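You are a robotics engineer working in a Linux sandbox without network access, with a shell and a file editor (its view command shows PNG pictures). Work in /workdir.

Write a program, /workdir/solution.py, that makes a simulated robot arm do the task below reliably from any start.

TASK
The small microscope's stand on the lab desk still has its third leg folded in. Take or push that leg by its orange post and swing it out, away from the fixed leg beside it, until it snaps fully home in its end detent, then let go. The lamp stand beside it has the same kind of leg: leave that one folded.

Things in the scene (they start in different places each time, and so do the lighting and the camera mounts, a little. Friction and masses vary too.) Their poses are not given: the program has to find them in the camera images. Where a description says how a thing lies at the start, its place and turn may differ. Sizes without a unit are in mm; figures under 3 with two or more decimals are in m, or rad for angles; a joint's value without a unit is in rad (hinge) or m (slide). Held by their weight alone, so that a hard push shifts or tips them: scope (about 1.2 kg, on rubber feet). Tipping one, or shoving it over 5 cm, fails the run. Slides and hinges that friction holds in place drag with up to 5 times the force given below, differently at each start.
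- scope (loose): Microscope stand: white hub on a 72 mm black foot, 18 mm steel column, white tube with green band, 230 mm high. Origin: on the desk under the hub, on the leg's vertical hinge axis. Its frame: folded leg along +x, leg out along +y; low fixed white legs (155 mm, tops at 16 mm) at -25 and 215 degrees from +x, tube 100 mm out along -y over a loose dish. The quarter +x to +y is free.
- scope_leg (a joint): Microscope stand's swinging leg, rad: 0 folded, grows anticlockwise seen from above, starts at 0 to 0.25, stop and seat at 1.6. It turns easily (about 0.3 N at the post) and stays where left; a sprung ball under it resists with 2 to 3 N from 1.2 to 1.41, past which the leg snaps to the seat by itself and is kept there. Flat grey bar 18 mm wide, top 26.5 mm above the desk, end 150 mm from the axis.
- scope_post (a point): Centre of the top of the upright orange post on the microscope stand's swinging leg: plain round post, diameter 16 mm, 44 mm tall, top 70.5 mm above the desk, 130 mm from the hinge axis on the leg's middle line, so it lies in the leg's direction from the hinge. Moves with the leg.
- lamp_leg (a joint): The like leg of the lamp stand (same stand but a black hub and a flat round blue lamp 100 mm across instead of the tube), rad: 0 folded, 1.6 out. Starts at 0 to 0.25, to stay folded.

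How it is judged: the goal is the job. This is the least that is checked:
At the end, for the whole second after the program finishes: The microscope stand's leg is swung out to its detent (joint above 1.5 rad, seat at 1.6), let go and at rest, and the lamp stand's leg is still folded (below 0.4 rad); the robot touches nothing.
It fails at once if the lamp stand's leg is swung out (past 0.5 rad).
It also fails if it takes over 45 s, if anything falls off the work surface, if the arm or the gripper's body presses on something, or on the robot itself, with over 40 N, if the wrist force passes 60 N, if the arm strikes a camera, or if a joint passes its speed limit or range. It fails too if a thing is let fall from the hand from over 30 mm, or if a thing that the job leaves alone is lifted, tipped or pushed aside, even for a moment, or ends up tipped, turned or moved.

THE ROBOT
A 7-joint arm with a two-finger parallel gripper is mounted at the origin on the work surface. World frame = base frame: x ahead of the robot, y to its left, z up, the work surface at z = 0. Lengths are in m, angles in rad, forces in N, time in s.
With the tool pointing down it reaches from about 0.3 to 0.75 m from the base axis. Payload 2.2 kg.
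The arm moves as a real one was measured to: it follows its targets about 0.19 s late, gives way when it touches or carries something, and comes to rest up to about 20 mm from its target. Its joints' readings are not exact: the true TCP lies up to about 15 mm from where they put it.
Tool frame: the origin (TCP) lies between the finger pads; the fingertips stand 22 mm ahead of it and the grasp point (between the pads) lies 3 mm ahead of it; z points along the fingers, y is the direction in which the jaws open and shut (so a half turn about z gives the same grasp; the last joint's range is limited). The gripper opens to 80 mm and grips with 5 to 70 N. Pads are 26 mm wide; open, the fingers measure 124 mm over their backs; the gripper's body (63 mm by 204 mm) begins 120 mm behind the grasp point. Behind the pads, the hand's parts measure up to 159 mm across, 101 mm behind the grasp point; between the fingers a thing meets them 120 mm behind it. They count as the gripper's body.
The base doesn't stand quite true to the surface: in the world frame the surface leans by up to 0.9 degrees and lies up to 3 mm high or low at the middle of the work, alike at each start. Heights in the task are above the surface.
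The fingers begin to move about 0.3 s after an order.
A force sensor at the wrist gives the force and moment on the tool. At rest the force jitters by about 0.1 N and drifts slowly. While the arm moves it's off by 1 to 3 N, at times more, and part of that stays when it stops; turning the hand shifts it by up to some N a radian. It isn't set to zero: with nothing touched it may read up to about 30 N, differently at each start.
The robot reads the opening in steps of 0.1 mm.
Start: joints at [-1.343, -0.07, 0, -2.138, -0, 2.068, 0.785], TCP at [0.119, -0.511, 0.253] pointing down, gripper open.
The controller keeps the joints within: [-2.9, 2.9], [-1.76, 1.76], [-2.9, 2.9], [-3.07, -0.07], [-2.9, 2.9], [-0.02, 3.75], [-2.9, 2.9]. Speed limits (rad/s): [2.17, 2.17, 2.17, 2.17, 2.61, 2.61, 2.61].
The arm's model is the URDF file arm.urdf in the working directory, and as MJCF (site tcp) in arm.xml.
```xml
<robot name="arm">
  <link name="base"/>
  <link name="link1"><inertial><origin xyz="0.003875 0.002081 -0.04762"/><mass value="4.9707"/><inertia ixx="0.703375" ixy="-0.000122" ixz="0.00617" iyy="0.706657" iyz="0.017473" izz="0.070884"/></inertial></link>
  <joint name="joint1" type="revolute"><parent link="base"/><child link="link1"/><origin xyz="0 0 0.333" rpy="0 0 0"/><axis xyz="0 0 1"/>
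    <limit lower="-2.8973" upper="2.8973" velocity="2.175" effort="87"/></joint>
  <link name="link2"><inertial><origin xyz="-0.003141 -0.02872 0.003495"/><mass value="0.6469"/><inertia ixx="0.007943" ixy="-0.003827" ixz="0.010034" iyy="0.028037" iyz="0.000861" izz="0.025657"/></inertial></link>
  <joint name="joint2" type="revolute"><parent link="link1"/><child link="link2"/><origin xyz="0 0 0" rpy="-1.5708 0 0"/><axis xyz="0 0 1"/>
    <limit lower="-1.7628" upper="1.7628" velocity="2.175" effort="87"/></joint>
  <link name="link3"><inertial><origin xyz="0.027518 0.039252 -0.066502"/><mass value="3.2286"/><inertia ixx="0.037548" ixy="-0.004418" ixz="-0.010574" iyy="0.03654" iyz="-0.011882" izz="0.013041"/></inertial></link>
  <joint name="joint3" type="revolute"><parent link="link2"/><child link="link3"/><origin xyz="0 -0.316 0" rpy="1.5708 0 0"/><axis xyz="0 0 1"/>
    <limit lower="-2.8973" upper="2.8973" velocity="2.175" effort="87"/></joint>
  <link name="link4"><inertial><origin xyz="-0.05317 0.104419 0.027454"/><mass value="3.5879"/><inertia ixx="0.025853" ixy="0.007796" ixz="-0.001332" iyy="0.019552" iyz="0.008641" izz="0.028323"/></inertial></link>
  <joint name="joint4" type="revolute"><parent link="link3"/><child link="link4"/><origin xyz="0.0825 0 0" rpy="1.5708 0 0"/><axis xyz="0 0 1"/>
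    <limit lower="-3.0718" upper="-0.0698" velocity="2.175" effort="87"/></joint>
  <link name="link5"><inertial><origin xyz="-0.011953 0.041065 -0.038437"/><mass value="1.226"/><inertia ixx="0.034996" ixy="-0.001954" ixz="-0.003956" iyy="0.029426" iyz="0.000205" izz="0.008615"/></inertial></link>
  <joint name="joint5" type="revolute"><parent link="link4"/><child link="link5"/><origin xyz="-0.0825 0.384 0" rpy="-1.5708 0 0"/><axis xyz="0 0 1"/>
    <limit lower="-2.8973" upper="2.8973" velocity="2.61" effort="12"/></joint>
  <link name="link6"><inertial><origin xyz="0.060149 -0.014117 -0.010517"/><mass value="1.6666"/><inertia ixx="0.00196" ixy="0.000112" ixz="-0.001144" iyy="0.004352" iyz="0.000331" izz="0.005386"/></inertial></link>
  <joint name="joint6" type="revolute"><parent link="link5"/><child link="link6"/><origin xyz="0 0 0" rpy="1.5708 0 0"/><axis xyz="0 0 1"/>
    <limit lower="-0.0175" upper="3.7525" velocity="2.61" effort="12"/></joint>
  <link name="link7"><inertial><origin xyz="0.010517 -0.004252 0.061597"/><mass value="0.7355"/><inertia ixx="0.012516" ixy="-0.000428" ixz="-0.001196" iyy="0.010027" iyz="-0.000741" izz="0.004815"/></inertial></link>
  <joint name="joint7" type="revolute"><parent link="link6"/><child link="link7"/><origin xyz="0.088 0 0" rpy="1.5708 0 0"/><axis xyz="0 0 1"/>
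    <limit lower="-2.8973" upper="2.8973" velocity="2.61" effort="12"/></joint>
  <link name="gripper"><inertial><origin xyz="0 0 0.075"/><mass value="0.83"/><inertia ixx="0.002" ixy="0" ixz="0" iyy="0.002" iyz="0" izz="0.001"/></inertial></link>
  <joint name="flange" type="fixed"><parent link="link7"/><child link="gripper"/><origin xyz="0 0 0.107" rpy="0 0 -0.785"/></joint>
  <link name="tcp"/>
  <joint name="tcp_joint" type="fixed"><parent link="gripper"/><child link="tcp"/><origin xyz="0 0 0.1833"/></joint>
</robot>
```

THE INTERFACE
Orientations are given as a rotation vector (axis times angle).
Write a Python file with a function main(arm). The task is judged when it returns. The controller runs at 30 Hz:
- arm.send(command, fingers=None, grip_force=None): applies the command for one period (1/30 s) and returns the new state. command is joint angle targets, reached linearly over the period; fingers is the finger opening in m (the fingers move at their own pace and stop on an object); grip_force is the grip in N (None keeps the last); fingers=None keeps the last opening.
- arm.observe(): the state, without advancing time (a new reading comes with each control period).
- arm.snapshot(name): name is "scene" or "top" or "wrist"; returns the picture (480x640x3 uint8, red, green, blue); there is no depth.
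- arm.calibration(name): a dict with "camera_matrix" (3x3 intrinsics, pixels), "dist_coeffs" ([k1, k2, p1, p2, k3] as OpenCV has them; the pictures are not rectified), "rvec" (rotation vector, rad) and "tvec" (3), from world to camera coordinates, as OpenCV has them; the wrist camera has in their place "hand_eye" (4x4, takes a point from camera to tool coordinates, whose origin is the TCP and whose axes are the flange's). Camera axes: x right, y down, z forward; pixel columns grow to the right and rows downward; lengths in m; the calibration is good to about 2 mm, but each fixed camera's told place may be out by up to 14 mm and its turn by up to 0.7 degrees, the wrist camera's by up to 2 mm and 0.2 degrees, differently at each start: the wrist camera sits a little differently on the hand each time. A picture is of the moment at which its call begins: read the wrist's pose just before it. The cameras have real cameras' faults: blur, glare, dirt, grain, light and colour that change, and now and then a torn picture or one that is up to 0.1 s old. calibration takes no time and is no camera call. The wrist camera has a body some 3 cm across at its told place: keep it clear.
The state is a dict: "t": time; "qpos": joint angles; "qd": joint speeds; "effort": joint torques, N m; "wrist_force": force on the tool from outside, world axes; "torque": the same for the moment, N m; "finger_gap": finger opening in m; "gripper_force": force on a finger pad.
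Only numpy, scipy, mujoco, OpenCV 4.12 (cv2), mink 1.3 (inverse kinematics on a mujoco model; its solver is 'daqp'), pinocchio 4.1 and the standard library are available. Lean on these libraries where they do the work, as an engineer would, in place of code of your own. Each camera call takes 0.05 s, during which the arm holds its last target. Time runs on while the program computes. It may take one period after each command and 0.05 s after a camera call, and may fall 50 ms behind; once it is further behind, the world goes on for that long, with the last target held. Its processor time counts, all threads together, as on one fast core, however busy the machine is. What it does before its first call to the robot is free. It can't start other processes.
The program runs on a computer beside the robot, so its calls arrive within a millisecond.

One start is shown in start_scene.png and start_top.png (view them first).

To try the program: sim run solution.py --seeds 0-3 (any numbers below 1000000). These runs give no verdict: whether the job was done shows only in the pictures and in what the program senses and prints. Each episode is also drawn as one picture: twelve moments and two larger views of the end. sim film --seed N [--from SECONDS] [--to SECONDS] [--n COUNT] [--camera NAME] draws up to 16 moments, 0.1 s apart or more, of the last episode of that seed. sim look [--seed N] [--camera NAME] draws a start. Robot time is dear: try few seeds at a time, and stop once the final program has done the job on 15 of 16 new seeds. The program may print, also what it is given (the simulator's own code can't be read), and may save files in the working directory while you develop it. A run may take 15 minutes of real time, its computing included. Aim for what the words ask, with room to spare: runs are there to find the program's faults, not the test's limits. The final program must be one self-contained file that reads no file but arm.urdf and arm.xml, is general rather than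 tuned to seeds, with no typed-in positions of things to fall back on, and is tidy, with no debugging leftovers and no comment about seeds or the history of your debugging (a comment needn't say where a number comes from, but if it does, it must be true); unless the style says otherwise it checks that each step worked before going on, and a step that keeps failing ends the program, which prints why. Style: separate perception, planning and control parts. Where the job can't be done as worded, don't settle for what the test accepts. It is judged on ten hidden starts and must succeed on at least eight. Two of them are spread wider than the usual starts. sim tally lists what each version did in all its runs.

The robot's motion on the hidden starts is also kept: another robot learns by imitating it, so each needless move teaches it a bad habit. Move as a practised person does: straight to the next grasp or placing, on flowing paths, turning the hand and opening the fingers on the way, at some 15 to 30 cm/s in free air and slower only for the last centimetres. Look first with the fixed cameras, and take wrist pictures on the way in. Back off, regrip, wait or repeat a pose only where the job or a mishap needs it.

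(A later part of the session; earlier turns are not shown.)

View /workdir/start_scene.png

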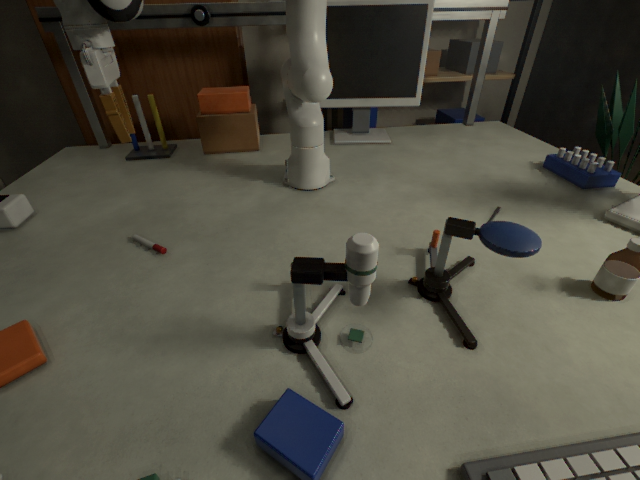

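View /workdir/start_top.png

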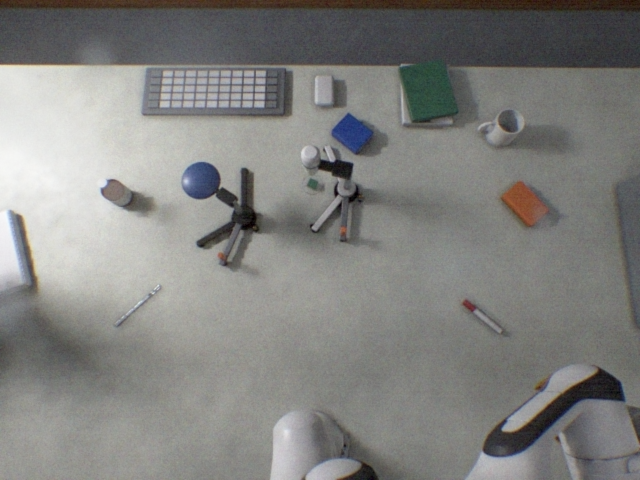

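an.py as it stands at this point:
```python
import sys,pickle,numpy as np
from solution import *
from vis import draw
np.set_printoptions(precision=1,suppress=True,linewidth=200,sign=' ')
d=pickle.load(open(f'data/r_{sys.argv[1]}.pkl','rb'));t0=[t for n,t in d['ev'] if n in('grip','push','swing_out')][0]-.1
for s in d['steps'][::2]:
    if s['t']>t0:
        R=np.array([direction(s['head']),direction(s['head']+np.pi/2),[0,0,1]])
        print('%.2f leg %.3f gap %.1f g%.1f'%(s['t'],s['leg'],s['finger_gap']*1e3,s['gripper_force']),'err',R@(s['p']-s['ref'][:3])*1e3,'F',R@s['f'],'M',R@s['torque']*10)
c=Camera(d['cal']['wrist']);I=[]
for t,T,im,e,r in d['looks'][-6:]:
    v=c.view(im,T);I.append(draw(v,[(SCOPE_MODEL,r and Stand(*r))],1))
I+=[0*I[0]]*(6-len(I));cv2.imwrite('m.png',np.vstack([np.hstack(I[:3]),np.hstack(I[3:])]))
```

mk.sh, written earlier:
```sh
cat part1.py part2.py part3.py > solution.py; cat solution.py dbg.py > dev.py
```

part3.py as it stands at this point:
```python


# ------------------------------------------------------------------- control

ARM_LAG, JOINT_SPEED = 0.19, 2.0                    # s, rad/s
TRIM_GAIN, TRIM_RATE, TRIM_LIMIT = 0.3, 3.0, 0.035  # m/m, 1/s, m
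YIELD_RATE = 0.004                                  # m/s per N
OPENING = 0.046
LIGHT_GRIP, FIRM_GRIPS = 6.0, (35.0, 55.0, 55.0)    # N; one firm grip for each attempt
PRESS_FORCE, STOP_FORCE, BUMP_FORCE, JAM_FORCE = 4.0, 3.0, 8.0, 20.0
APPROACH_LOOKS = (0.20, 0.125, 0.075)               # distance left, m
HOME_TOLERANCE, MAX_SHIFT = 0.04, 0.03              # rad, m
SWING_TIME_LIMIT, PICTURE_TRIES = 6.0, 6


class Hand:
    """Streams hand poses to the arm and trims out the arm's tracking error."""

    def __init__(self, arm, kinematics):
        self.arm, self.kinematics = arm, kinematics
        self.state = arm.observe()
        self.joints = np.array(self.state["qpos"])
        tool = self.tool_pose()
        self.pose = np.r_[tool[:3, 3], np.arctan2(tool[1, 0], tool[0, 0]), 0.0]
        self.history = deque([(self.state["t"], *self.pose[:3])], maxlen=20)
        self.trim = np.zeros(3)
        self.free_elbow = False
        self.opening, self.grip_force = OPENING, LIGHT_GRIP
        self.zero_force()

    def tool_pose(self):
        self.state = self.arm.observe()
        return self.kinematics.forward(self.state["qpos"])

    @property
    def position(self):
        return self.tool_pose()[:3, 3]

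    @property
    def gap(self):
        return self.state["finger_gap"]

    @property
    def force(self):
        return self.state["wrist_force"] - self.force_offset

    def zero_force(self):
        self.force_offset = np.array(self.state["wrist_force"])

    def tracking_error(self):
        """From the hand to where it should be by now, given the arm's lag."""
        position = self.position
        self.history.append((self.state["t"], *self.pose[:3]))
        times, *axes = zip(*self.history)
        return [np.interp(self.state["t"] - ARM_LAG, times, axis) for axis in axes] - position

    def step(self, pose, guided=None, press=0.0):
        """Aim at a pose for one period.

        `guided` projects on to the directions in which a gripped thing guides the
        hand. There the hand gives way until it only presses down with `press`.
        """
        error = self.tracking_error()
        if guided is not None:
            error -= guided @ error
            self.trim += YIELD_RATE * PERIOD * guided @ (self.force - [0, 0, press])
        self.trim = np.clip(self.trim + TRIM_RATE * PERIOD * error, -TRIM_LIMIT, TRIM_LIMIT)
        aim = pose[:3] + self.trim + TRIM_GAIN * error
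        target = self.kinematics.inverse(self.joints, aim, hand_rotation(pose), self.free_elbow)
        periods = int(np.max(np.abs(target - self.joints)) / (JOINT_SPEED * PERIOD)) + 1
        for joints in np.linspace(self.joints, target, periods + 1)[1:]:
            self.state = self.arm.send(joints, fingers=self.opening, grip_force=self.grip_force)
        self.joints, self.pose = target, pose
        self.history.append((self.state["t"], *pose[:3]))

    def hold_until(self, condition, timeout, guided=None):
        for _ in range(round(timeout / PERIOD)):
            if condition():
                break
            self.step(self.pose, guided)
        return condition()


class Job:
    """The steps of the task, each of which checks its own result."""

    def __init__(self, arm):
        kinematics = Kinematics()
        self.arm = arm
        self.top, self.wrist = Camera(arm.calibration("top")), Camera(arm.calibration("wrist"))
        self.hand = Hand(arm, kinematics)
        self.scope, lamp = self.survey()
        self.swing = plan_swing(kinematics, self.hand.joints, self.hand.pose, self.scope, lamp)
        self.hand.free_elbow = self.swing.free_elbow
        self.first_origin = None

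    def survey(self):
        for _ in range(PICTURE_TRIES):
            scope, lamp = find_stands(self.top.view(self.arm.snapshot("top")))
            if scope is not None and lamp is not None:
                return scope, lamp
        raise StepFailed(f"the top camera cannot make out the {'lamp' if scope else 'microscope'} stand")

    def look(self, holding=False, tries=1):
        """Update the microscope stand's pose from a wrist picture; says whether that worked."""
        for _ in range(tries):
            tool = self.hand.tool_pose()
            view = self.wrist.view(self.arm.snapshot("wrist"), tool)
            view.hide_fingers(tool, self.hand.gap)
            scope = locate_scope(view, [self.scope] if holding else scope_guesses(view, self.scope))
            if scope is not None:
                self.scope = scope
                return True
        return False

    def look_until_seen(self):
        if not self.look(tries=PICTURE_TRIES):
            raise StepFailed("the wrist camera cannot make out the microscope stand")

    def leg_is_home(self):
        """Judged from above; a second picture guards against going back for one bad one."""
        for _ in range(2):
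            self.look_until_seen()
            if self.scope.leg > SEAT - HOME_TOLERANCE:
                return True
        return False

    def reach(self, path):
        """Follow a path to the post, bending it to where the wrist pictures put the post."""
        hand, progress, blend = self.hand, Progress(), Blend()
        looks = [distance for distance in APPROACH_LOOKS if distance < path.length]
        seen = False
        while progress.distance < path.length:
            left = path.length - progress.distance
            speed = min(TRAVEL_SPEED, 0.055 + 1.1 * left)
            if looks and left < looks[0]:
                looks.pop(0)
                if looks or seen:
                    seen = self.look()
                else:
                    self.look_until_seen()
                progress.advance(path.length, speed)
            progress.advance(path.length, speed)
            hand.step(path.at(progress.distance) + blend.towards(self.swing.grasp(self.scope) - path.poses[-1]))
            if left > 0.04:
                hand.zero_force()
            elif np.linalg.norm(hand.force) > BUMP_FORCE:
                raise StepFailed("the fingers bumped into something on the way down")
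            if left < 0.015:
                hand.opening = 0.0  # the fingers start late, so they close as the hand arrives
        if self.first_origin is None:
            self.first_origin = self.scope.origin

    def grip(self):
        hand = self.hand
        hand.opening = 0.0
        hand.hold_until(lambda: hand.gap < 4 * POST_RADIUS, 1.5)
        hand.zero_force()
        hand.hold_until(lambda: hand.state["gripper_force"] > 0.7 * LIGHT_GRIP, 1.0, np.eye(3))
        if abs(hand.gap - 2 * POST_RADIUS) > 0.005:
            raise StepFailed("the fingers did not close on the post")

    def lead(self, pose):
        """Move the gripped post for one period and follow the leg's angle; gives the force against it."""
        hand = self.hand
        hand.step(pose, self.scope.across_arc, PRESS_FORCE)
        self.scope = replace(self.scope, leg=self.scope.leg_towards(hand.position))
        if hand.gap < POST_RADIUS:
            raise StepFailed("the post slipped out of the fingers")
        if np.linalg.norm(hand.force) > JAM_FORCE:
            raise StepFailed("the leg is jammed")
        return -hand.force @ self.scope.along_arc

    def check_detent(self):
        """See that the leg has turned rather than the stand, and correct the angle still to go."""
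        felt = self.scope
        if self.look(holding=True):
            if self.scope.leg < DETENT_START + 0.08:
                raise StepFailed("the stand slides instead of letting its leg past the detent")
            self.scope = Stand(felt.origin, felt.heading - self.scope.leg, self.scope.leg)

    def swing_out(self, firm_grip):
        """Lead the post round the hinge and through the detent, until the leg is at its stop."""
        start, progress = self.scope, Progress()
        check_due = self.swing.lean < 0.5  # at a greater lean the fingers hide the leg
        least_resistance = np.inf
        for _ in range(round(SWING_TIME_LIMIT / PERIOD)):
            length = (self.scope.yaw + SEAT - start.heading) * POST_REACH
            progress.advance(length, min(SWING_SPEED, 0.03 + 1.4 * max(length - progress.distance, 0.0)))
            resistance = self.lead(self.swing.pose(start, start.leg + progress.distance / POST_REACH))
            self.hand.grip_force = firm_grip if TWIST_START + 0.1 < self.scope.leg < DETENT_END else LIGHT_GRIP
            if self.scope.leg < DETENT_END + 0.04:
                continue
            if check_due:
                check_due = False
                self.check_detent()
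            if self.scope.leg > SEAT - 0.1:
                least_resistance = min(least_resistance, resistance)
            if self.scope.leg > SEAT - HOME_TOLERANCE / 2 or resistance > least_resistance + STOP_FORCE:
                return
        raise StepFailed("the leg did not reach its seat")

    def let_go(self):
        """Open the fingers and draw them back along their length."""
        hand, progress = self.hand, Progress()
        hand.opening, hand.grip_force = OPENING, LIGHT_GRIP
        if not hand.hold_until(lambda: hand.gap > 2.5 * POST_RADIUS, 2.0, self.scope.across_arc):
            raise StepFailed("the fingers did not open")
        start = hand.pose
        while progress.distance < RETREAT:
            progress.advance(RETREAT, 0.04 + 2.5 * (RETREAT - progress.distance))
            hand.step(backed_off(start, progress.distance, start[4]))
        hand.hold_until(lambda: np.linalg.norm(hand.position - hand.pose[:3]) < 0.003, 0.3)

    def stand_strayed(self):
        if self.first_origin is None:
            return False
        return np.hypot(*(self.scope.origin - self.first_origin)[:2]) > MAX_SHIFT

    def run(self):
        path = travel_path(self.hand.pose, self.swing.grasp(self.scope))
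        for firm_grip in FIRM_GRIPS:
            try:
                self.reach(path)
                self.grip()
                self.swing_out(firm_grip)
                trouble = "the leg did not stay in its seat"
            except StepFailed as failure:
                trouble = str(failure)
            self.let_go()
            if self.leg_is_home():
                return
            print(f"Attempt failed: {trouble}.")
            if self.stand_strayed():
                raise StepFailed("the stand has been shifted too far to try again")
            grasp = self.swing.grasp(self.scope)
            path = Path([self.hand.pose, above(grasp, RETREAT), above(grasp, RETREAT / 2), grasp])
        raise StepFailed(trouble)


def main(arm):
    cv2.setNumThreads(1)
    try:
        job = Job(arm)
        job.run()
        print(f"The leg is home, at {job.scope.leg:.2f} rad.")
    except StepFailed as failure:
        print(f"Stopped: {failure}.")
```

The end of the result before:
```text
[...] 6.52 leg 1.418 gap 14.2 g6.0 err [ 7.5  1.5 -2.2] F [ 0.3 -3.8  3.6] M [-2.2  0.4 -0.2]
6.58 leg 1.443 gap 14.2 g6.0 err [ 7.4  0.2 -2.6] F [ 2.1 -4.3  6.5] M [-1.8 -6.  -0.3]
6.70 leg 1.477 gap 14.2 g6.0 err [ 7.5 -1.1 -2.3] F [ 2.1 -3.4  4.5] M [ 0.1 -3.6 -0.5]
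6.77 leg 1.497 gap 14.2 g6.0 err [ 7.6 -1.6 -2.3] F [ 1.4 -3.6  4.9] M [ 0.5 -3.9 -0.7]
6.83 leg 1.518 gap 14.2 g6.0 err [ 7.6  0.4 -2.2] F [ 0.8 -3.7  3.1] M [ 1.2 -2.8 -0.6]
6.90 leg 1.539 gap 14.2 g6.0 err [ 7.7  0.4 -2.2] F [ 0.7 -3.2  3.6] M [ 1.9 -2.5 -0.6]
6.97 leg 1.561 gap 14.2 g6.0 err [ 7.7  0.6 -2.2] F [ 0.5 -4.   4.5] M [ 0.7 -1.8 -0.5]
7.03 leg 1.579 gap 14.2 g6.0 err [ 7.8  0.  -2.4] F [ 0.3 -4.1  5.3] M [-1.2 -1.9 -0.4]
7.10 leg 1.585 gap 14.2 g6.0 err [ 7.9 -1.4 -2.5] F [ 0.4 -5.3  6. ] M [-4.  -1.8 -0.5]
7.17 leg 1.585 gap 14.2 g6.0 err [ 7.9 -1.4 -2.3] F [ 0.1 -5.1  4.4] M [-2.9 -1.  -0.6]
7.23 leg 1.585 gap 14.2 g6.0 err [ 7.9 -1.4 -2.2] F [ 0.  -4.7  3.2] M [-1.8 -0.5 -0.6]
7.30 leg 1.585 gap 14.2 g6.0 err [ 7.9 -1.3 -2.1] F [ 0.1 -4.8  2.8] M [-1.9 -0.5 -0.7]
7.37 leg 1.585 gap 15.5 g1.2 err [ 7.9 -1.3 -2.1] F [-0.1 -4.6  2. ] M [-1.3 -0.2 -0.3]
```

```bash
cd /workdir; python3 an.py 2b8cd | awk '$5<20' | cut -c1-75; sed -i 's/= 0.19, 2.0  /= 0.19, 1.7  /' part3.py; sh mk.sh; cat dev.py > exp.py; cat >> exp.py <<'E'
_n=[0];_r=Job.reach;_ld=Job.lead
def _reach(s,p):
    _n[0]+=1;_r(s,p)
    if _n[0]==1:
        a=s.hand.pose;s.hand.opening=OPENING
        for k in np.linspace(0,1,20): s.hand.step(a-np.r_[k*.032*direction(a[3]),0,0])
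def _lead(s,p):
    global PRESS_FORCE
    PRESS_FORCE=-1.0 if _n[0]==2 else 4.0
    if _n[0]==2: s.hand.grip_force=5.0
    return _ld(s,p)
Job.reach=_reach;Job.lead=_lead
E
sim run exp.py --seeds 11
```

```bash
cd /workdir; awk 'length>115{print FILENAME":"FNR}' solution.py; sed -n '1,45p;205,480p' solution.py
```

```bash
cd /workdir; sed -n '480,720p' solution.py
```

```text
6.37 leg 0.188 gap 14.0 g6.5 err [ 0.1  1.2  0.7] F [-0.3  0.1  0.7] M [ -9
6.43 leg 0.197 gap 14.0 g6.0 err [ 0.   1.2  0.7] F [ 0.4  0.3  0.5] M [ -9
6.50 leg 0.197 gap 14.0 g6.0 err [ 0.   1.2  0.7] F [ 0.3  0.4  0.7] M [ -8
6.57 leg 0.197 gap 14.0 g6.0 err [ 0.   1.2  0.6] F [ 0.4 -0.9  1.5] M [ -9
6.63 leg 0.199 gap 14.1 g6.0 err [-0.1 -0.3  0.3] F [ 2.4 -0.9  3.9] M [ -6
6.70 leg 0.206 gap 14.1 g6.0 err [-0.2 -3.4 -0. ] F [ 5.4 -1.   7.5] M [ -2
6.77 leg 0.217 gap 14.1 g6.0 err [-0.1 -7.3 -0.1] F [ 5.5 -2.   7.5] M [ -2
6.83 leg 0.238 gap 14.1 g6.0 err [ 0.2 -9.6 -0.1] F [ 4.8 -2.1  6.2] M [ -4
6.90 leg 0.274 gap 14.1 g6.0 err [ 0.4 -9.8 -0.1] F [ 3.4 -1.9  5.8] M [ -6
6.97 leg 0.326 gap 14.1 g6.0 err [ 0.5 -8.2 -0.1] F [ 2.  -2.2  4.2] M [-9.
7.03 leg 0.390 gap 14.1 g6.0 err [ 0.5 -5.5 -0.1] F [ 0.6 -2.   3. ] M [-11
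7.10 leg 0.459 gap 14.0 g6.0 err [ 0.4 -2.5 -0.1] F [ 1.4 -1.2  2.4] M [-11
7.17 leg 0.527 gap 14.0 g6.0 err [ 0.5  0.  -0.2] F [ 0.8 -1.3  3.2] M [-11
7.23 leg 0.589 gap 14.0 g6.0 err [ 0.7  1.8 -0.3] F [ 0.7 -1.5  3. ] M [-11
7.30 leg 0.646 gap 14.0 g6.0 err [ 0.9  2.7 -0.4] F [ 0.3 -1.3  3.1] M [-12
7.37 leg 0.696 gap 14.0 g6.0 err [ 1.3  2.8 -0.4] F [-0.  -1.2  2.6] M [-13
7.43 leg 0.740 gap 14.0 g6.0 err [ 1.6  2.3 -0.4] F [-0.7 -0.7  2. ] M [-13
7.50 leg 0.780 gap 14.0 g6.0 err [ 2.   1.3 -0.4] F [-1.4 -1.3  2.3] M [-14
7.57 leg 0.818 gap 14.0 g6.0 err [ 2.3  0.3 -0.4] F [-1.7 -1.5  2.4] M [-13
7.63 leg 0.857 gap 14.0 g6.0 err [ 2.6 -0.5 -0.5] F [ 0.7 -1.3  3.5] M [-12
7.70 leg 0.899 gap 14.2 g6.0 err [ 2.6 -0.7 -1.1] F [ 5.7 -1.8  7.6] M [ -3
7.77 leg 0.948 gap 14.4 g6.0 err [ 2.7  0.1 -1.7] F [ 6.9 -1.5  9.1] M [  1
7.83 leg 1.002 gap 14.4 g6.0 err [ 2.9  1.1 -1.7] F [ 7.1 -1.3  8.7] M [ -0
7.90 leg 1.053 gap 12.6 g35.0 err [ 2.9  1.3 -1.7] F [ 6.4 -1.3  6. ] M [ -
7.97 leg 1.098 gap 12.6 g35.1 err [ 2.8  1.  -1.4] F [ 3.4  0.4  1.7] M [-1
8.03 leg 1.139 gap 12.6 g35.0 err [ 2.6  0.1 -1.4] F [ 2.2  0.2 -0.9] M [-1
8.10 leg 1.178 gap 12.6 g35.0 err [ 2.4 -0.8 -1.4] F [-0.4 -0.2 -2.2] M [-1
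8.17 leg 1.220 gap 12.6 g35.0 err [ 2.2 -0.9 -1.6] F [-1.7 -0.5 -2.4] M [-2
8.23 leg 1.267 gap 12.6 g35.0 err [ 2.  -0.9 -1.9] F [-2.3 -1.1 -2. ] M [-1
8.30 leg 1.312 gap 12.6 g35.0 err [ 2.1 -0.8 -2.1] F [-2.4 -1.  -3.1] M [-1
8.37 leg 1.354 gap 12.6 g35.0 err [ 3.3 -0.1 -2.4] F [-3.5 -0.5 -1.6] M [-1
8.43 leg 1.401 gap 12.6 g35.0 err [ 5.1  1.5 -2.6] F [-2.8 -0.5  0.1] M [-1
8.50 leg 1.445 gap 13.9 g6.0 err [ 5.3  2.2 -3. ] F [-1.7 -1.6  1.8] M [-11
8.57 leg 1.478 gap 13.9 g6.0 err [ 5.1  2.7 -3.3] F [-1.2 -1.1  4. ] M [-7.
8.63 leg 1.511 gap 13.9 g6.0 err [ 5.   3.3 -3.5] F [-1.1 -0.4  4.4] M [-6.
8.70 leg 1.540 gap 13.9 g6.0 err [ 4.9  3.7 -3.5] F [-1.3 -0.3  4.6] M [-5.
8.77 leg 1.564 gap 13.9 g6.0 err [ 4.8  3.6 -3.6] F [-0.6 -0.7  4.2] M [-5.
8.83 leg 1.582 gap 13.9 g6.0 err [ 4.7  2.9 -3.8] F [-0.2 -1.5  5.8] M [-5.
8.90 leg 1.582 gap 13.9 g6.0 err [ 4.5  1.4 -3.9] F [ 0.4 -3.5  6.6] M [-7.
8.97 leg 1.582 gap 13.9 g6.0 err [ 4.5 -0.7 -3.8] F [-0.5 -0.8  4.9] M [-5.
9.03 leg 1.582 gap 13.9 g6.0 err [ 4.5 -1.6 -3.7] F [-0.4 -0.1  4.9] M [-3.
9.10 leg 1.582 gap 13.9 g6.0 err [ 4.5 -2.4 -3.7] F [-0.4  0.1  5.1] M [-2.
9.17 leg 1.582 gap 17.3 g0.0 err [ 4.5 -3.  -3.9] F [-0.  -1.6  0.7] M [-15
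seed 11: ran (20.27 s, 0.32 s of it while the program computed)
  peaks (forces smoothed over 0.04 s; joint_speed as a share of its limit): {'wrist_N': 8.88, 'joint_speed': 0.57}
  printed:
    top [ 0.6395  0.2699 -0.0002] 1.942 0.087 [0.   0.45 0.3  0.45 0.  ]
    4.17 look z0.270 [0.6673 0.2758 0.0072] yaw 1.960 leg 0.074 post-tcp [ 0.0629  0.0748 -0.2015]
    4.52 look z0.225 [0.6667 0.2747 0.0085] yaw 1.954 leg 0.071 post-tcp [ 0.0211  0.0087 -0.1557]
    4.83 look z0.163 [0.6652 0.2758 0.0068] yaw 1.950 leg 0.073 post-tcp [-0.0003  0.0001 -0.0954]
    FAILED grip the fingers did not close on the post
    9.32 look z0.146 [0.6652 0.2762 0.0083] yaw 1.956 leg 0.067 post-tcp [ 0.0249 -0.0201 -0.0769]
    9.37 look z0.148 [0.6652 0.2763 0.0082] yaw 1.957 leg 0.066 post-tcp [ 0.0252 -0.0198 -0.0786]
    Attempt failed: the fingers did not close on the post.
    9.72 look z0.149 [0.6649 0.2764 0.007 ] yaw 1.955 leg 0.068 post-tcp [ 0.0234 -0.016  -0.0805]
    13.37 look z0.067 [0.6625 0.2629 0.0065] yaw 2.112 leg 1.210 post-tcp [0.0015 0.0003 0.0005]
    FAILED swing_out the stand slides instead of letting its leg past the detent
    14.75 look z0.146 [0.6672 0.2574 0.0115] yaw 2.130 leg 1.222 post-tcp [-0.0031 -0.0009 -0.0736]
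    14.80 look z0.148 [0.6673 0.2575 0.0123] yaw 2.127 leg 1.225 post-tcp [-0.0026 -0.0007 -0.0748]
    Attempt failed: the stand slides instead of letting its leg past the detent.
    14.95 look z0.149 [0.6675 0.2575 0.0122] yaw 2.129 leg 1.223 post-tcp [-0.002  -0.0004 -0.0762]
    17.00 look z0.073 [0.6659 0.2566 0.0067] yaw 2.169 leg 1.424 post-tcp [-0.0005 -0.0023 -0.005 ]
    18.92 look z0.153 [0.6693 0.2553 0.0136] yaw 2.153 leg 1.585 post-tcp [-0.0019  0.0002 -0.0782]
    The leg is home, at 1.59 rad.
    f0f67 run 0.37 reach 0.37 grip 6.32 let_go 7.82 reach 9.42 grip 10.53 swing_out 11.00 let_go 13.42 reach 14.85 grip 15.90 swing_out 16.37 let_go 17.58
seed 11 drawn, picture: /workdir/pics/film_38_11.png
1 run
```

```text
"""Swing the microscope stand's folded leg out into its detent.

Perception  finds both stands in the top picture and fits an edge model of the
            microscope stand to wrist pictures taken on the way in.
Planning    chooses how the hand leans and turns so as to clear both stands.
Control     grips the post and leads it round the hinge, giving way to forces
            across the arc, then lets go and checks the leg in a wrist picture.

The detent resists about as much as the stand's feet hold, so a plain push can
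turn the whole stand. The hand therefore presses the post down and twists it
forwards through the detent, which gives the feet more hold and less shove.
"""
from collections import deque
from copy import copy
from dataclasses import dataclass, replace
from itertools import product

import cv2
import mink
import mujoco
import numpy as np
from scipy.interpolate import BSpline
from scipy.optimize import least_squares
from scipy.spatial.transform import Rotation

# The stands, in m and rad.
POST_RADIUS, POST_REACH, POST_TOP = 0.008, 0.130, 0.0705
BAR_HALF, BAR_END, BAR_TOP, BAR_BOTTOM = 0.009, 0.150, 0.0265, 0.019
FIXED_ANGLES = np.radians([-25, 215])
FIXED_HALF, FIXED_END, FIXED_TOP = 0.008, 0.150, 0.016
FOOT_RADIUS, FOOT_TOP = 0.036, 0.006
HUB_RADIUS, HUB_TOP, HUB_BOTTOM = 0.026, 0.042, 0.031
HEAD_REACH, BRACKET_TOP = 0.100, 0.178
TUBE_RADIUS, TUBE_TOP = 0.024, 0.230
LAMP_RADIUS, LAMP_HEIGHT = 0.050, 0.165
FOLDED_MAX, DETENT_START, DETENT_END, SEAT = 0.25, 1.2, 1.41, 1.6


class StepFailed(Exception):
    """A step did not have the effect that it should have."""


def direction(angle):
    """Horizontal unit vector(s) at the given angle(s) from +x."""
    return np.stack([np.cos(angle), np.sin(angle), np.zeros_like(angle)], -1)
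        along = view.project(points + 1e-3 * normals[..., [1, 0, 2]] * [-1, 1, 0]) - pixels
        across = along[..., ::-1] * [-1, 1]
        return pixels, across / (np.linalg.norm(across, axis=-1, keepdims=True) + 1e-9)


SCOPE_MODEL, LAMP_MODEL = EdgeModel(is_lamp=False), EdgeModel(is_lamp=True)


def edge_field(view, blur):
    """Brightness gradients divided by the local contrast, so smudges and glare matter little."""
    grey = cv2.GaussianBlur(view.grey, (0, 0), blur)
    dx, dy = cv2.Sobel(grey, -1, 1, 0, scale=1 / 8), cv2.Sobel(grey, -1, 0, 1, scale=1 / 8)
    size = cv2.magnitude(dx, dy)
    weight = view.visible / (0.5 * (size + cv2.blur(size, (21, 21))) + 0.005)
    return cv2.merge([dx * weight, dy * weight])


def post_candidates(view, near, count):
    """Points at the height of `near` under the most orange post-sized spots, best first."""
    size = 0.8 * POST_RADIUS * view.pixels_per_metre(near + [0, 0, POST_TOP]) / 2
    orange = cv2.pyrDown(view.visible * (view.red - (view.green + view.blue) / 2))
    spots = cv2.GaussianBlur(orange, (0, 0), size) - cv2.GaussianBlur(orange, (0, 0), 2 * size)
    rows, columns = np.nonzero((spots == cv2.dilate(spots, np.ones((11, 11)))) & (spots > 0.008))
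    order = np.argsort(-spots[rows, columns])[:count]
    middle = np.array([0, 0, 0.055])
    return [view.at_height((2 * columns[i], 2 * rows[i]), near[2] + middle[2]) - middle for i in order]


def best_pose(view, field, model, post, shifts, headings, legs, used=slice(None)):
    """The (score, stand) whose used points best suit the edges, on a grid of poses round a post."""
    x, y, heading, leg = (grid.ravel() for grid in np.meshgrid(shifts, shifts, headings, legs))
    origin = post + np.c_[x, y, np.zeros_like(x)] - POST_REACH * direction(heading)
    pixels, normals = model.project(view, origin, heading - leg, leg)
    agreement = -model.signs * np.sum(sample(field, pixels) * normals, -1)
    rim, outward = pixels[:, model.orange], 0.003 * view.pixels_per_metre(post) * normals[:, model.orange]
    contrast = sample(view.warmth, rim - outward) - sample(view.warmth, rim + outward)
    agreement[:, model.orange] = 2 * np.tanh(contrast / 0.15) * sample(view.visible, rim)
    scores = agreement[:, used].mean(-1)
    best = np.argmax(scores)
    return scores[best], Stand(origin[best], heading[best] - leg[best], leg[best])


def ranked(matches):
    """The stands of (score, stand) pairs, best first."""
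    return [stand for _, stand in sorted(matches, key=lambda match: -match[0])]


def nearest_edges(view, model, pixels, normals, reach):
    """The picture's edge next to each model point, and whether there is one."""
    steps = np.arange(-reach - 1, reach + 1.01, 0.25)
    lines = pixels[:, None] + steps[:, None] * normals[:, None]
    profiles = np.where(model.orange[:, None], sample(view.warmth, lines), sample(view.grey, lines))
    drop = model.signs[:, None] * (profiles[:, :-8] - profiles[:, 8:])
    steps = steps[4:-4]
    peaks = np.zeros_like(drop)
    peaks[:, 1:-1] = drop[:, 1:-1] * (drop[:, 1:-1] >= np.maximum(drop[:, :-2], drop[:, 2:]))
    best = np.argmax(peaks * np.exp(-0.5 * (steps / reach) ** 2), axis=1)
    found = peaks[np.arange(len(best)), best] > 0.025
    return pixels + steps[best, None] * normals, found


def fit_stand(view, model, guess, spread):
    """Fit the model to a view's edges; gives (share, stand).

    The share is that of the points in view which match, on the post or
    on the stand's fixed parts, whichever is lower.
    The unknowns are x, y, z, yaw, leg angle and two angles of camera tilt, and
    spread says how far each may be out. The tilt is taken about the post, which
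    so keeps its true place relative to the hand.
    """
    start = np.r_[guess.origin, guess.yaw, guess.leg, 0.0, 0.0]
    pivot = guess.post(guess.leg, POST_TOP)
    scale = view.pixels_per_metre(guess.origin)

    def outline(pose):
        return model.project(view.tilted(pose[5:], pivot), pose[:3], pose[3], pose[4])

    def misfit(pose, edges, normals, found, slack):
        distance = np.sum((outline(pose)[0] - edges) * normals, -1)
        return np.r_[distance[found] / (1 + (distance[found] / slack) ** 2) ** 0.25, (pose - start) / spread]

    pose = start
    for reach in (0.009, 0.007, 0.005, 0.003):
        pixels, normals = outline(pose)
        in_view = sample(view.visible, pixels) > 0.5
        edges, found = nearest_edges(view, model, pixels, normals, max(round(reach * scale), 2))
        result = least_squares(misfit, pose, args=(edges, normals, found & in_view, max(reach * scale / 4, 0.7)),
                               x_scale=spread, ftol=1e-2, max_nfev=4)
        pose = result.x
    tolerance = max(0.002 * scale, 1.2) * np.where(model.orange, 1.6, 1.0)
    matched = found & in_view & (np.abs(np.sum((outline(pose)[0] - edges) * normals, -1)) < tolerance)
    share = min(np.sum(matched & part) / max(np.sum(in_view & part), np.sum(part) / 3)
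                for part in (model.orange, ~model.swings))
    return share, Stand(pose[:3], pose[3], pose[4])


def has_blue_head(view, stand):
    disc = 0.03 * direction(np.arange(12.0)) + [0, -HEAD_REACH, BRACKET_TOP]
    pixels = view.project(stand.origin + turn(disc, stand.yaw))
    return np.median(sample(view.warmth, pixels) / (sample(view.grey, pixels) + 0.01)) < -0.18


def find_stand(view, field, model, posts):
    """The folded stand of the model's kind at one of the posts in a top view, or None."""
    steps = np.array([-1, 0, 1])
    rough = [best_pose(view, field, model, post, [0], np.radians(np.arange(0, 360, 4)),
                       FOLDED_MAX * (0.5 + steps / 3)) for post in posts]
    best_score, best = MIN_TOP_SCORE, None
    for stand in ranked(rough)[:2]:
        _, stand = best_pose(view, field, model, stand.post(stand.leg, 0), 0.004 * steps,
                             stand.heading + np.linspace(-0.1, 0.1, 9), np.linspace(0, FOLDED_MAX, 7))
        _, stand = fit_stand(view, model, stand, TOP_SPREAD)
        score, _ = best_pose(view, field, model, stand.post(stand.leg, 0), [0], [stand.heading], [stand.leg])
        if score > best_score and (model is LAMP_MODEL or not has_blue_head(view, stand)):
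            best_score, best = score, stand
    return best


def find_stands(view):
    """The microscope stand and the lamp stand in a top view; None for one that is not seen."""
    field = edge_field(view, 0.7)
    middle = view.at_height(view.matrix[:2, 2], 0.0)
    posts = [post for post in post_candidates(view, middle, 60) if 0.2 < np.linalg.norm(post) < 0.82][:12]
    scope = find_stand(view, field, SCOPE_MODEL, posts)
    if scope is not None:
        posts = [post for post in posts if np.linalg.norm(post - scope.post(scope.leg, 0)) > 0.07]
    return scope, find_stand(view, field, LAMP_MODEL, posts)


def scope_guesses(view, expected):
    """Poses that an orange spot suggests: the stand a little elsewhere, or its leg swung."""
    guesses = [expected]
    for post in post_candidates(view, expected.origin, 20):
        shift = post - expected.post(expected.leg, 0)
        leg = expected.leg_towards(post)
        if np.linalg.norm(shift) < 0.07:
            guesses.append(replace(expected, origin=expected.origin + shift))
        on_arc = np.linalg.norm(post - expected.post(leg, 0)) < 0.015 and -0.1 < leg < SEAT + 0.4
        if on_arc and abs(leg - expected.leg) > 0.08:
            guesses.append(Stand(post - POST_REACH * direction(expected.yaw + leg), expected.yaw, leg))
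    return guesses[:5]


def locate_scope(view, guesses):
    """The microscope stand near one of the guesses in a wrist view, or None if it is not clear."""
    field = edge_field(view, 0.002 * view.pixels_per_metre(guesses[0].origin))

    def search(stand, shifts, heading_steps, leg_steps, used=slice(None)):
        offsets = [size * np.arange(-count, count + 1)
                   for size, count in ((0.003, shifts), (0.035, heading_steps), (0.04, leg_steps))]
        return best_pose(view, field, SCOPE_MODEL, stand.post(stand.leg, 0), offsets[0],
                         stand.heading + offsets[1], stand.leg + offsets[2], used)

    on_posts = ranked(search(guess, 2, 0, 0, SCOPE_MODEL.orange) for guess in guesses)
    stand = ranked(search(guess, 0, 6, 10) for guess in on_posts[:2])[0]
    _, stand = search(stand, 1, 1, 1)
    share, stand = fit_stand(view, SCOPE_MODEL, stand, WRIST_SPREAD)
    return stand if share > MIN_WRIST_SHARE else None


# ------------------------------------------------------------------ planning
# A hand pose is (x, y, z, heading, lean). The jaws stay level, the wrist camera
# is on the side of the heading, and the fingers lean from straight down towards it.

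PERIOD = 1 / 30
GRIP_HEIGHT, TRAVEL_HEIGHT, RETREAT = 0.061, 0.28, 0.08
TRAVEL_SPEED, SWING_SPEED, ACCELERATION = 0.28, 0.09, 0.5
TWIST_START = DETENT_START - 0.25
WANTED_CLEARANCE, LEAST_CLEARANCE = 0.025, 0.008

HAND_BOXES = np.array([  # centre and half size in the tool frame
    [[0, 0, -0.009], [0.013, 0.037, 0.031]],      # fingertips
    [[0, 0, -0.070], [0.018, 0.050, 0.030]],      # finger roots
    [[0, 0, -0.107], [0.025, 0.080, 0.012]],      # finger slides
    [[0, 0, -0.155], [0.032, 0.102, 0.038]],      # body
    [[0.06, 0.013, -0.167], [0.035, 0.020, 0.020]],  # camera
    [[0, 0, -0.280], [0.055, 0.055, 0.090]],      # wrist
])


def hand_rotation(pose):
    heading, lean = pose[..., 3].ravel(), pose[..., 4].ravel()
    rotation = Rotation.from_euler("ZYX", np.c_[heading, -lean, np.full_like(lean, np.pi)])
    return rotation.as_matrix().reshape(pose.shape[:-1] + (3, 3))


def backed_off(pose, distance, slope):
    """The pose drawn up and back along a line that leans by `slope` from the vertical."""
    shift = distance * (np.array([0, 0, np.cos(slope)]) - np.sin(slope) * direction(pose[3]))
    return pose + np.r_[shift, 0, 0]


def above(pose, height):
    """A pose on the line down which the hand comes to the post."""
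    slope = min(pose[4], 0.6)
    return backed_off(pose, height / np.cos(slope), slope)


class Kinematics:
    """Forward and inverse kinematics; the elbow stays upright unless it is set free."""

    def __init__(self):
        self.model = mujoco.MjModel.from_xml_path("arm.xml")
        self.configuration = mink.Configuration(self.model)
        self.task = mink.FrameTask("tcp", "site", position_cost=1.0, orientation_cost=0.3)
        self.elbow = mink.PostureTask(self.model, cost=[0, 0, 0.05, 0, 0, 0, 0])
        self.elbow.set_target(np.zeros(7))
        self.limits = [mink.ConfigurationLimit(self.model, min_distance_from_limits=0.05)]

    def forward(self, joints):
        self.configuration.update(np.asarray(joints))
        return self.configuration.get_transform_frame_to_world("tcp", "site").as_matrix()

    def inverse(self, joints, position, rotation, free_elbow):
        tasks = [self.task] if free_elbow else [self.task, self.elbow]
        self.configuration.update(joints)
        self.task.set_target(mink.SE3.from_rotation_and_translation(mink.SO3.from_matrix(rotation), position))
        for _ in range(3):
            step = mink.solve_ik(self.configuration, tasks, 1.0, "daqp", damping=2e-4, limits=self.limits)
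            self.configuration.integrate_inplace(step, 1.0)
        return self.configuration.q

    def can_follow(self, joints, poses, free_elbow):
        """Whether the arm gets smoothly through the poses, clear of its joint limits and its own base."""
        low, high = self.model.jnt_range.T
        for pose in poses:
            before, joints = joints, self.inverse(joints, pose[:3], hand_rotation(pose), free_elbow)
            miss = np.linalg.norm(self.forward(joints)[:3, 3] - pose[:3])
            wrist = self.configuration.data.body("link6").xpos
            cramped = np.hypot(*wrist[:2]) < 0.19 or wrist[2] < 0.13
            whirls = np.max(np.abs(joints - before)) > 0.6
            if miss > 0.003 or cramped or whirls or np.min([joints - low, high - joints]) < 0.1:
                return False
        return True


@dataclass(frozen=True)
class Swing:
    """How the hand goes round with the post.

    The skew is the hand's turn away from facing the hub. The round post slips
    between the pads as the skew changes, and the skew grows by `twist` through
    the detent so that the pads' friction turns the leg on.
    """
    lean: float = 0.0
    first_skew: float = 0.45
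    last_skew: float = 0.3
    twist: float = 0.45
    free_elbow: bool = False

    @property
    def awkwardness(self):
        first, last = self.first_skew - Swing.first_skew, self.last_skew - Swing.last_skew
        turning = abs(first) + abs(last) + abs(last - first)
        return abs(self.lean) + 0.4 * turning + 3 * (Swing.twist - self.twist) + 0.5 * self.free_elbow

    def pose(self, stand, leg):
        skew = np.interp(leg, [0.0, TWIST_START, DETENT_END],
                         [self.first_skew, self.last_skew - self.twist, self.last_skew])
        return np.r_[stand.post(leg, GRIP_HEIGHT), wrap(stand.yaw - np.pi) + leg + skew, self.lean]

    def grasp(self, stand):
        return self.pose(stand, stand.leg)

    def poses(self, stand):
        """Samples of the way down, round and out."""
        arc = [self.pose(stand, leg) for leg in np.linspace(stand.leg, SEAT, 8)]
        return np.array([above(arc[0], 0.12), above(arc[0], 0.06), *arc,
                         backed_off(arc[-1], RETREAT, self.lean)])


def obstacle_spheres(stand, is_lamp):
    """Spheres (x, y, z, radius) round the parts of a stand that the hand must miss."""
    spheres = [(0, 0, z, 0.014) for z in np.arange(0.05, 0.16, 0.025)] + [(0, 0, 0.025, 0.032)]
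    spheres += [(0, -y, BRACKET_TOP - 0.014, 0.025) for y in (0, 0.025, 0.05)]
    if is_lamp:
```

```text
    if is_lamp:
        rim = (LAMP_RADIUS - 0.011) * direction(np.linspace(0, 2 * np.pi, 14, endpoint=False))
        spheres += [(x, y - HEAD_REACH, LAMP_HEIGHT, 0.014) for x, y, _ in [*rim, (0, 0, 0)]]
        x, y, _ = POST_REACH * direction(stand.leg)
        spheres += [(x, y, z, 0.011) for z in (0.03, 0.047, 0.064)]
    else:
        spheres += [(0, -HEAD_REACH, z, TUBE_RADIUS + 0.004) for z in np.arange(0.09, TUBE_TOP, 0.025)]
    spheres = np.array(spheres)
    return np.c_[stand.origin + turn(spheres[:, :3], stand.yaw), spheres[:, 3]]


def clearance(poses, spheres):
    local = (spheres[:, :3] - poses[:, None, :3]) @ hand_rotation(poses)
    outside = np.maximum(np.abs(local[:, :, None] - HAND_BOXES[:, 0]) - HAND_BOXES[:, 1], 0)
    return np.min(np.linalg.norm(outside, axis=-1) - spheres[:, 3:])


class Path:
    """A smooth curve of hand poses, indexed by the distance along it."""

    def __init__(self, control_poses):
        degree = min(len(control_poses) - 1, 3)
        knots = np.pad(np.linspace(0, 1, len(control_poses) - degree + 1), degree, "edge")
        self.poses = BSpline(knots, np.array(control_poses), degree)(np.linspace(0, 1, 200))
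        self.distances = np.r_[0, np.cumsum(np.linalg.norm(np.diff(self.poses[:, :3], axis=0), axis=1))]
        self.length = self.distances[-1]

    def at(self, distance):
        return np.array([np.interp(distance, self.distances, column) for column in self.poses.T])


def travel_path(start, grasp):
    """Round the robot's base, over the stands and down on to the post, turning on the way."""
    top = above(grasp, TRAVEL_HEIGHT - grasp[2])
    vias = [start + (top - start) * share for share in (0.35, 0.75)]
    for via, turned in zip(vias, (0.4, 0.9)):
        via[3:] = start[3:] + (top[3:] - start[3:]) * turned
        via[:2] *= max((0.40 + 0.15 * via[4]) / np.hypot(*via[:2]), 1.0)
    return Path([start, *vias, top, above(grasp, 0.11), above(grasp, 0.05), grasp])


def plan_swing(kinematics, joints, start, scope, lamp):
    """The plainest way of holding the post that the arm can follow and that clears both stands."""
    spheres = np.vstack([obstacle_spheres(scope, False), obstacle_spheres(lamp, True)])
    options = product((-0.1, *np.arange(0, 1.3, 0.2)), np.arange(-0.45, 0.8, 0.3),
                      np.arange(-1.5, 0.4, 0.3), (Swing.twist, 0.15), (False, True))

    def reachable(swing):
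        path = travel_path(start, swing.grasp(scope))
        way_in = [path.at(distance) for distance in np.arange(0, path.length - 0.12, 0.06)]
        return kinematics.can_follow(joints, [*way_in, *swing.poses(scope)], swing.free_elbow)

    tight = []
    for swing in sorted((Swing(*option) for option in options), key=lambda swing: swing.awkwardness):
        room = clearance(swing.poses(scope), spheres)
        if room < WANTED_CLEARANCE:
            tight.append((room, swing))
        elif reachable(swing):
            return swing
    for room, swing in sorted(tight, key=lambda pair: 0.004 * pair[1].awkwardness - pair[0]):
        if room > LEAST_CLEARANCE and reachable(swing):
            return swing
    raise StepFailed("no way of holding the post is within reach and clear of both stands")


class Progress:
    """Distance along a path, with a limit on the acceleration."""

    def __init__(self):
        self.distance = self.speed = 0.0

    def advance(self, length, speed_limit):
        self.speed = min(self.speed + ACCELERATION * PERIOD, speed_limit)
        self.distance = max(self.distance, min(self.distance + self.speed * PERIOD, length))


class Blend:
    """Eases a pose correction in over a few tenths of a second."""

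    def __init__(self):
        self.halfway = self.value = 0.0

    def towards(self, correction):
        self.halfway += 0.3 * (correction - self.halfway)
        self.value += 0.3 * (self.halfway - self.value)
        return self.value


# ------------------------------------------------------------------- control

ARM_LAG, JOINT_SPEED = 0.19, 1.7                    # s, rad/s
TRIM_GAIN, TRIM_RATE, TRIM_LIMIT = 0.3, 3.0, 0.035  # m/m, 1/s, m
YIELD_RATE = 0.004                                  # m/s per N
OPENING = 0.046
LIGHT_GRIP, FIRM_GRIPS = 6.0, (35.0, 55.0, 55.0)    # N; one firm grip for each attempt
PRESS_FORCE, STOP_FORCE, BUMP_FORCE, JAM_FORCE = 4.0, 3.0, 8.0, 20.0
APPROACH_LOOKS = (0.20, 0.125, 0.075)               # distance left, m
HOME_TOLERANCE, MAX_SHIFT = 0.04, 0.03              # rad, m
SWING_TIME_LIMIT, PICTURE_TRIES = 6.0, 6


class Hand:
    """Streams hand poses to the arm and trims out the arm's tracking error."""

    def __init__(self, arm, kinematics):
        self.arm, self.kinematics = arm, kinematics
        self.state = arm.observe()
        self.joints = np.array(self.state["qpos"])
        tool = self.tool_pose()
        self.pose = np.r_[tool[:3, 3], np.arctan2(tool[1, 0], tool[0, 0]), 0.0]
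        self.history = deque([(self.state["t"], *self.pose[:3])], maxlen=20)
        self.trim = np.zeros(3)
        self.free_elbow = False
        self.opening, self.grip_force = OPENING, LIGHT_GRIP
        self.zero_force()

    def tool_pose(self):
        self.state = self.arm.observe()
        return self.kinematics.forward(self.state["qpos"])

    @property
    def position(self):
        return self.tool_pose()[:3, 3]

    @property
    def gap(self):
        return self.state["finger_gap"]

    @property
    def force(self):
        return self.state["wrist_force"] - self.force_offset

    def zero_force(self):
        self.force_offset = np.array(self.state["wrist_force"])

    def tracking_error(self):
        """From the hand to where it should be by now, given the arm's lag."""
        position = self.position
        self.history.append((self.state["t"], *self.pose[:3]))
        times, *axes = zip(*self.history)
        return [np.interp(self.state["t"] - ARM_LAG, times, axis) for axis in axes] - position

    def step(self, pose, guided=None, press=0.0):
        """Aim at a pose for one period.

        `guided` projects on to the directions in which a gripped thing guides the
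        hand. There the hand gives way until it only presses down with `press`.
        """
        error = self.tracking_error()
        if guided is not None:
            error -= guided @ error
            self.trim += YIELD_RATE * PERIOD * guided @ (self.force - [0, 0, press])
        self.trim = np.clip(self.trim + TRIM_RATE * PERIOD * error, -TRIM_LIMIT, TRIM_LIMIT)
        aim = pose[:3] + self.trim + TRIM_GAIN * error
        target = self.kinematics.inverse(self.joints, aim, hand_rotation(pose), self.free_elbow)
        periods = int(np.max(np.abs(target - self.joints)) / (JOINT_SPEED * PERIOD)) + 1
        for joints in np.linspace(self.joints, target, periods + 1)[1:]:
            self.state = self.arm.send(joints, fingers=self.opening, grip_force=self.grip_force)
        self.joints, self.pose = target, pose
        self.history.append((self.state["t"], *pose[:3]))

    def hold_until(self, condition, timeout, guided=None):
        for _ in range(round(timeout / PERIOD)):
            if condition():
                break
            self.step(self.pose, guided)
        return condition()


class Job:
    """The steps of the task, each of which checks its own result."""

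    def __init__(self, arm):
        kinematics = Kinematics()
        self.arm = arm
        self.top, self.wrist = Camera(arm.calibration("top")), Camera(arm.calibration("wrist"))
        self.hand = Hand(arm, kinematics)
        self.scope, lamp = self.survey()
        self.swing = plan_swing(kinematics, self.hand.joints, self.hand.pose, self.scope, lamp)
        self.hand.free_elbow = self.swing.free_elbow
        self.first_origin = None

    def survey(self):
        for _ in range(PICTURE_TRIES):
            scope, lamp = find_stands(self.top.view(self.arm.snapshot("top")))
            if scope is not None and lamp is not None:
                return scope, lamp
        raise StepFailed(f"the top camera cannot make out the {'lamp' if scope else 'microscope'} stand")

    def look(self, holding=False, tries=1):
        """Update the microscope stand's pose from a wrist picture; says whether that worked."""
        for _ in range(tries):
            tool = self.hand.tool_pose()
            view = self.wrist.view(self.arm.snapshot("wrist"), tool)
            view.hide_fingers(tool, self.hand.gap)
            scope = locate_scope(view, [self.scope] if holding else scope_guesses(view, self.scope))
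            if scope is not None:
                self.scope = scope
                return True
        return False

    def look_until_seen(self):
        if not self.look(tries=PICTURE_TRIES):
            raise StepFailed("the wrist camera cannot make out the microscope stand")

    def leg_is_home(self):
        """Judged from above; a second picture guards against going back for one bad one."""
        for _ in range(2):
            self.look_until_seen()
            if self.scope.leg > SEAT - HOME_TOLERANCE:
                return True
        return False

    def reach(self, path):
        """Follow a path to the post, bending it to where the wrist pictures put the post."""
        hand, progress, blend = self.hand, Progress(), Blend()
        looks = [distance for distance in APPROACH_LOOKS if distance < path.length]
        seen = False
        while progress.distance < path.length:
            left = path.length - progress.distance
            speed = min(TRAVEL_SPEED, 0.055 + 1.1 * left)
            if looks and left < looks[0]:
                looks.pop(0)
                if looks or seen:
                    seen = self.look()
                else:
                    self.look_until_seen()
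                progress.advance(path.length, speed)
            progress.advance(path.length, speed)
            hand.step(path.at(progress.distance) + blend.towards(self.swing.grasp(self.scope) - path.poses[-1]))
            if left > 0.04:
                hand.zero_force()
            elif np.linalg.norm(hand.force) > BUMP_FORCE:
                raise StepFailed("the fingers bumped into something on the way down")
            if left < 0.015:
                hand.opening = 0.0  # the fingers start late, so they close as the hand arrives
        if self.first_origin is None:
            self.first_origin = self.scope.origin

    def grip(self):
        hand = self.hand
```

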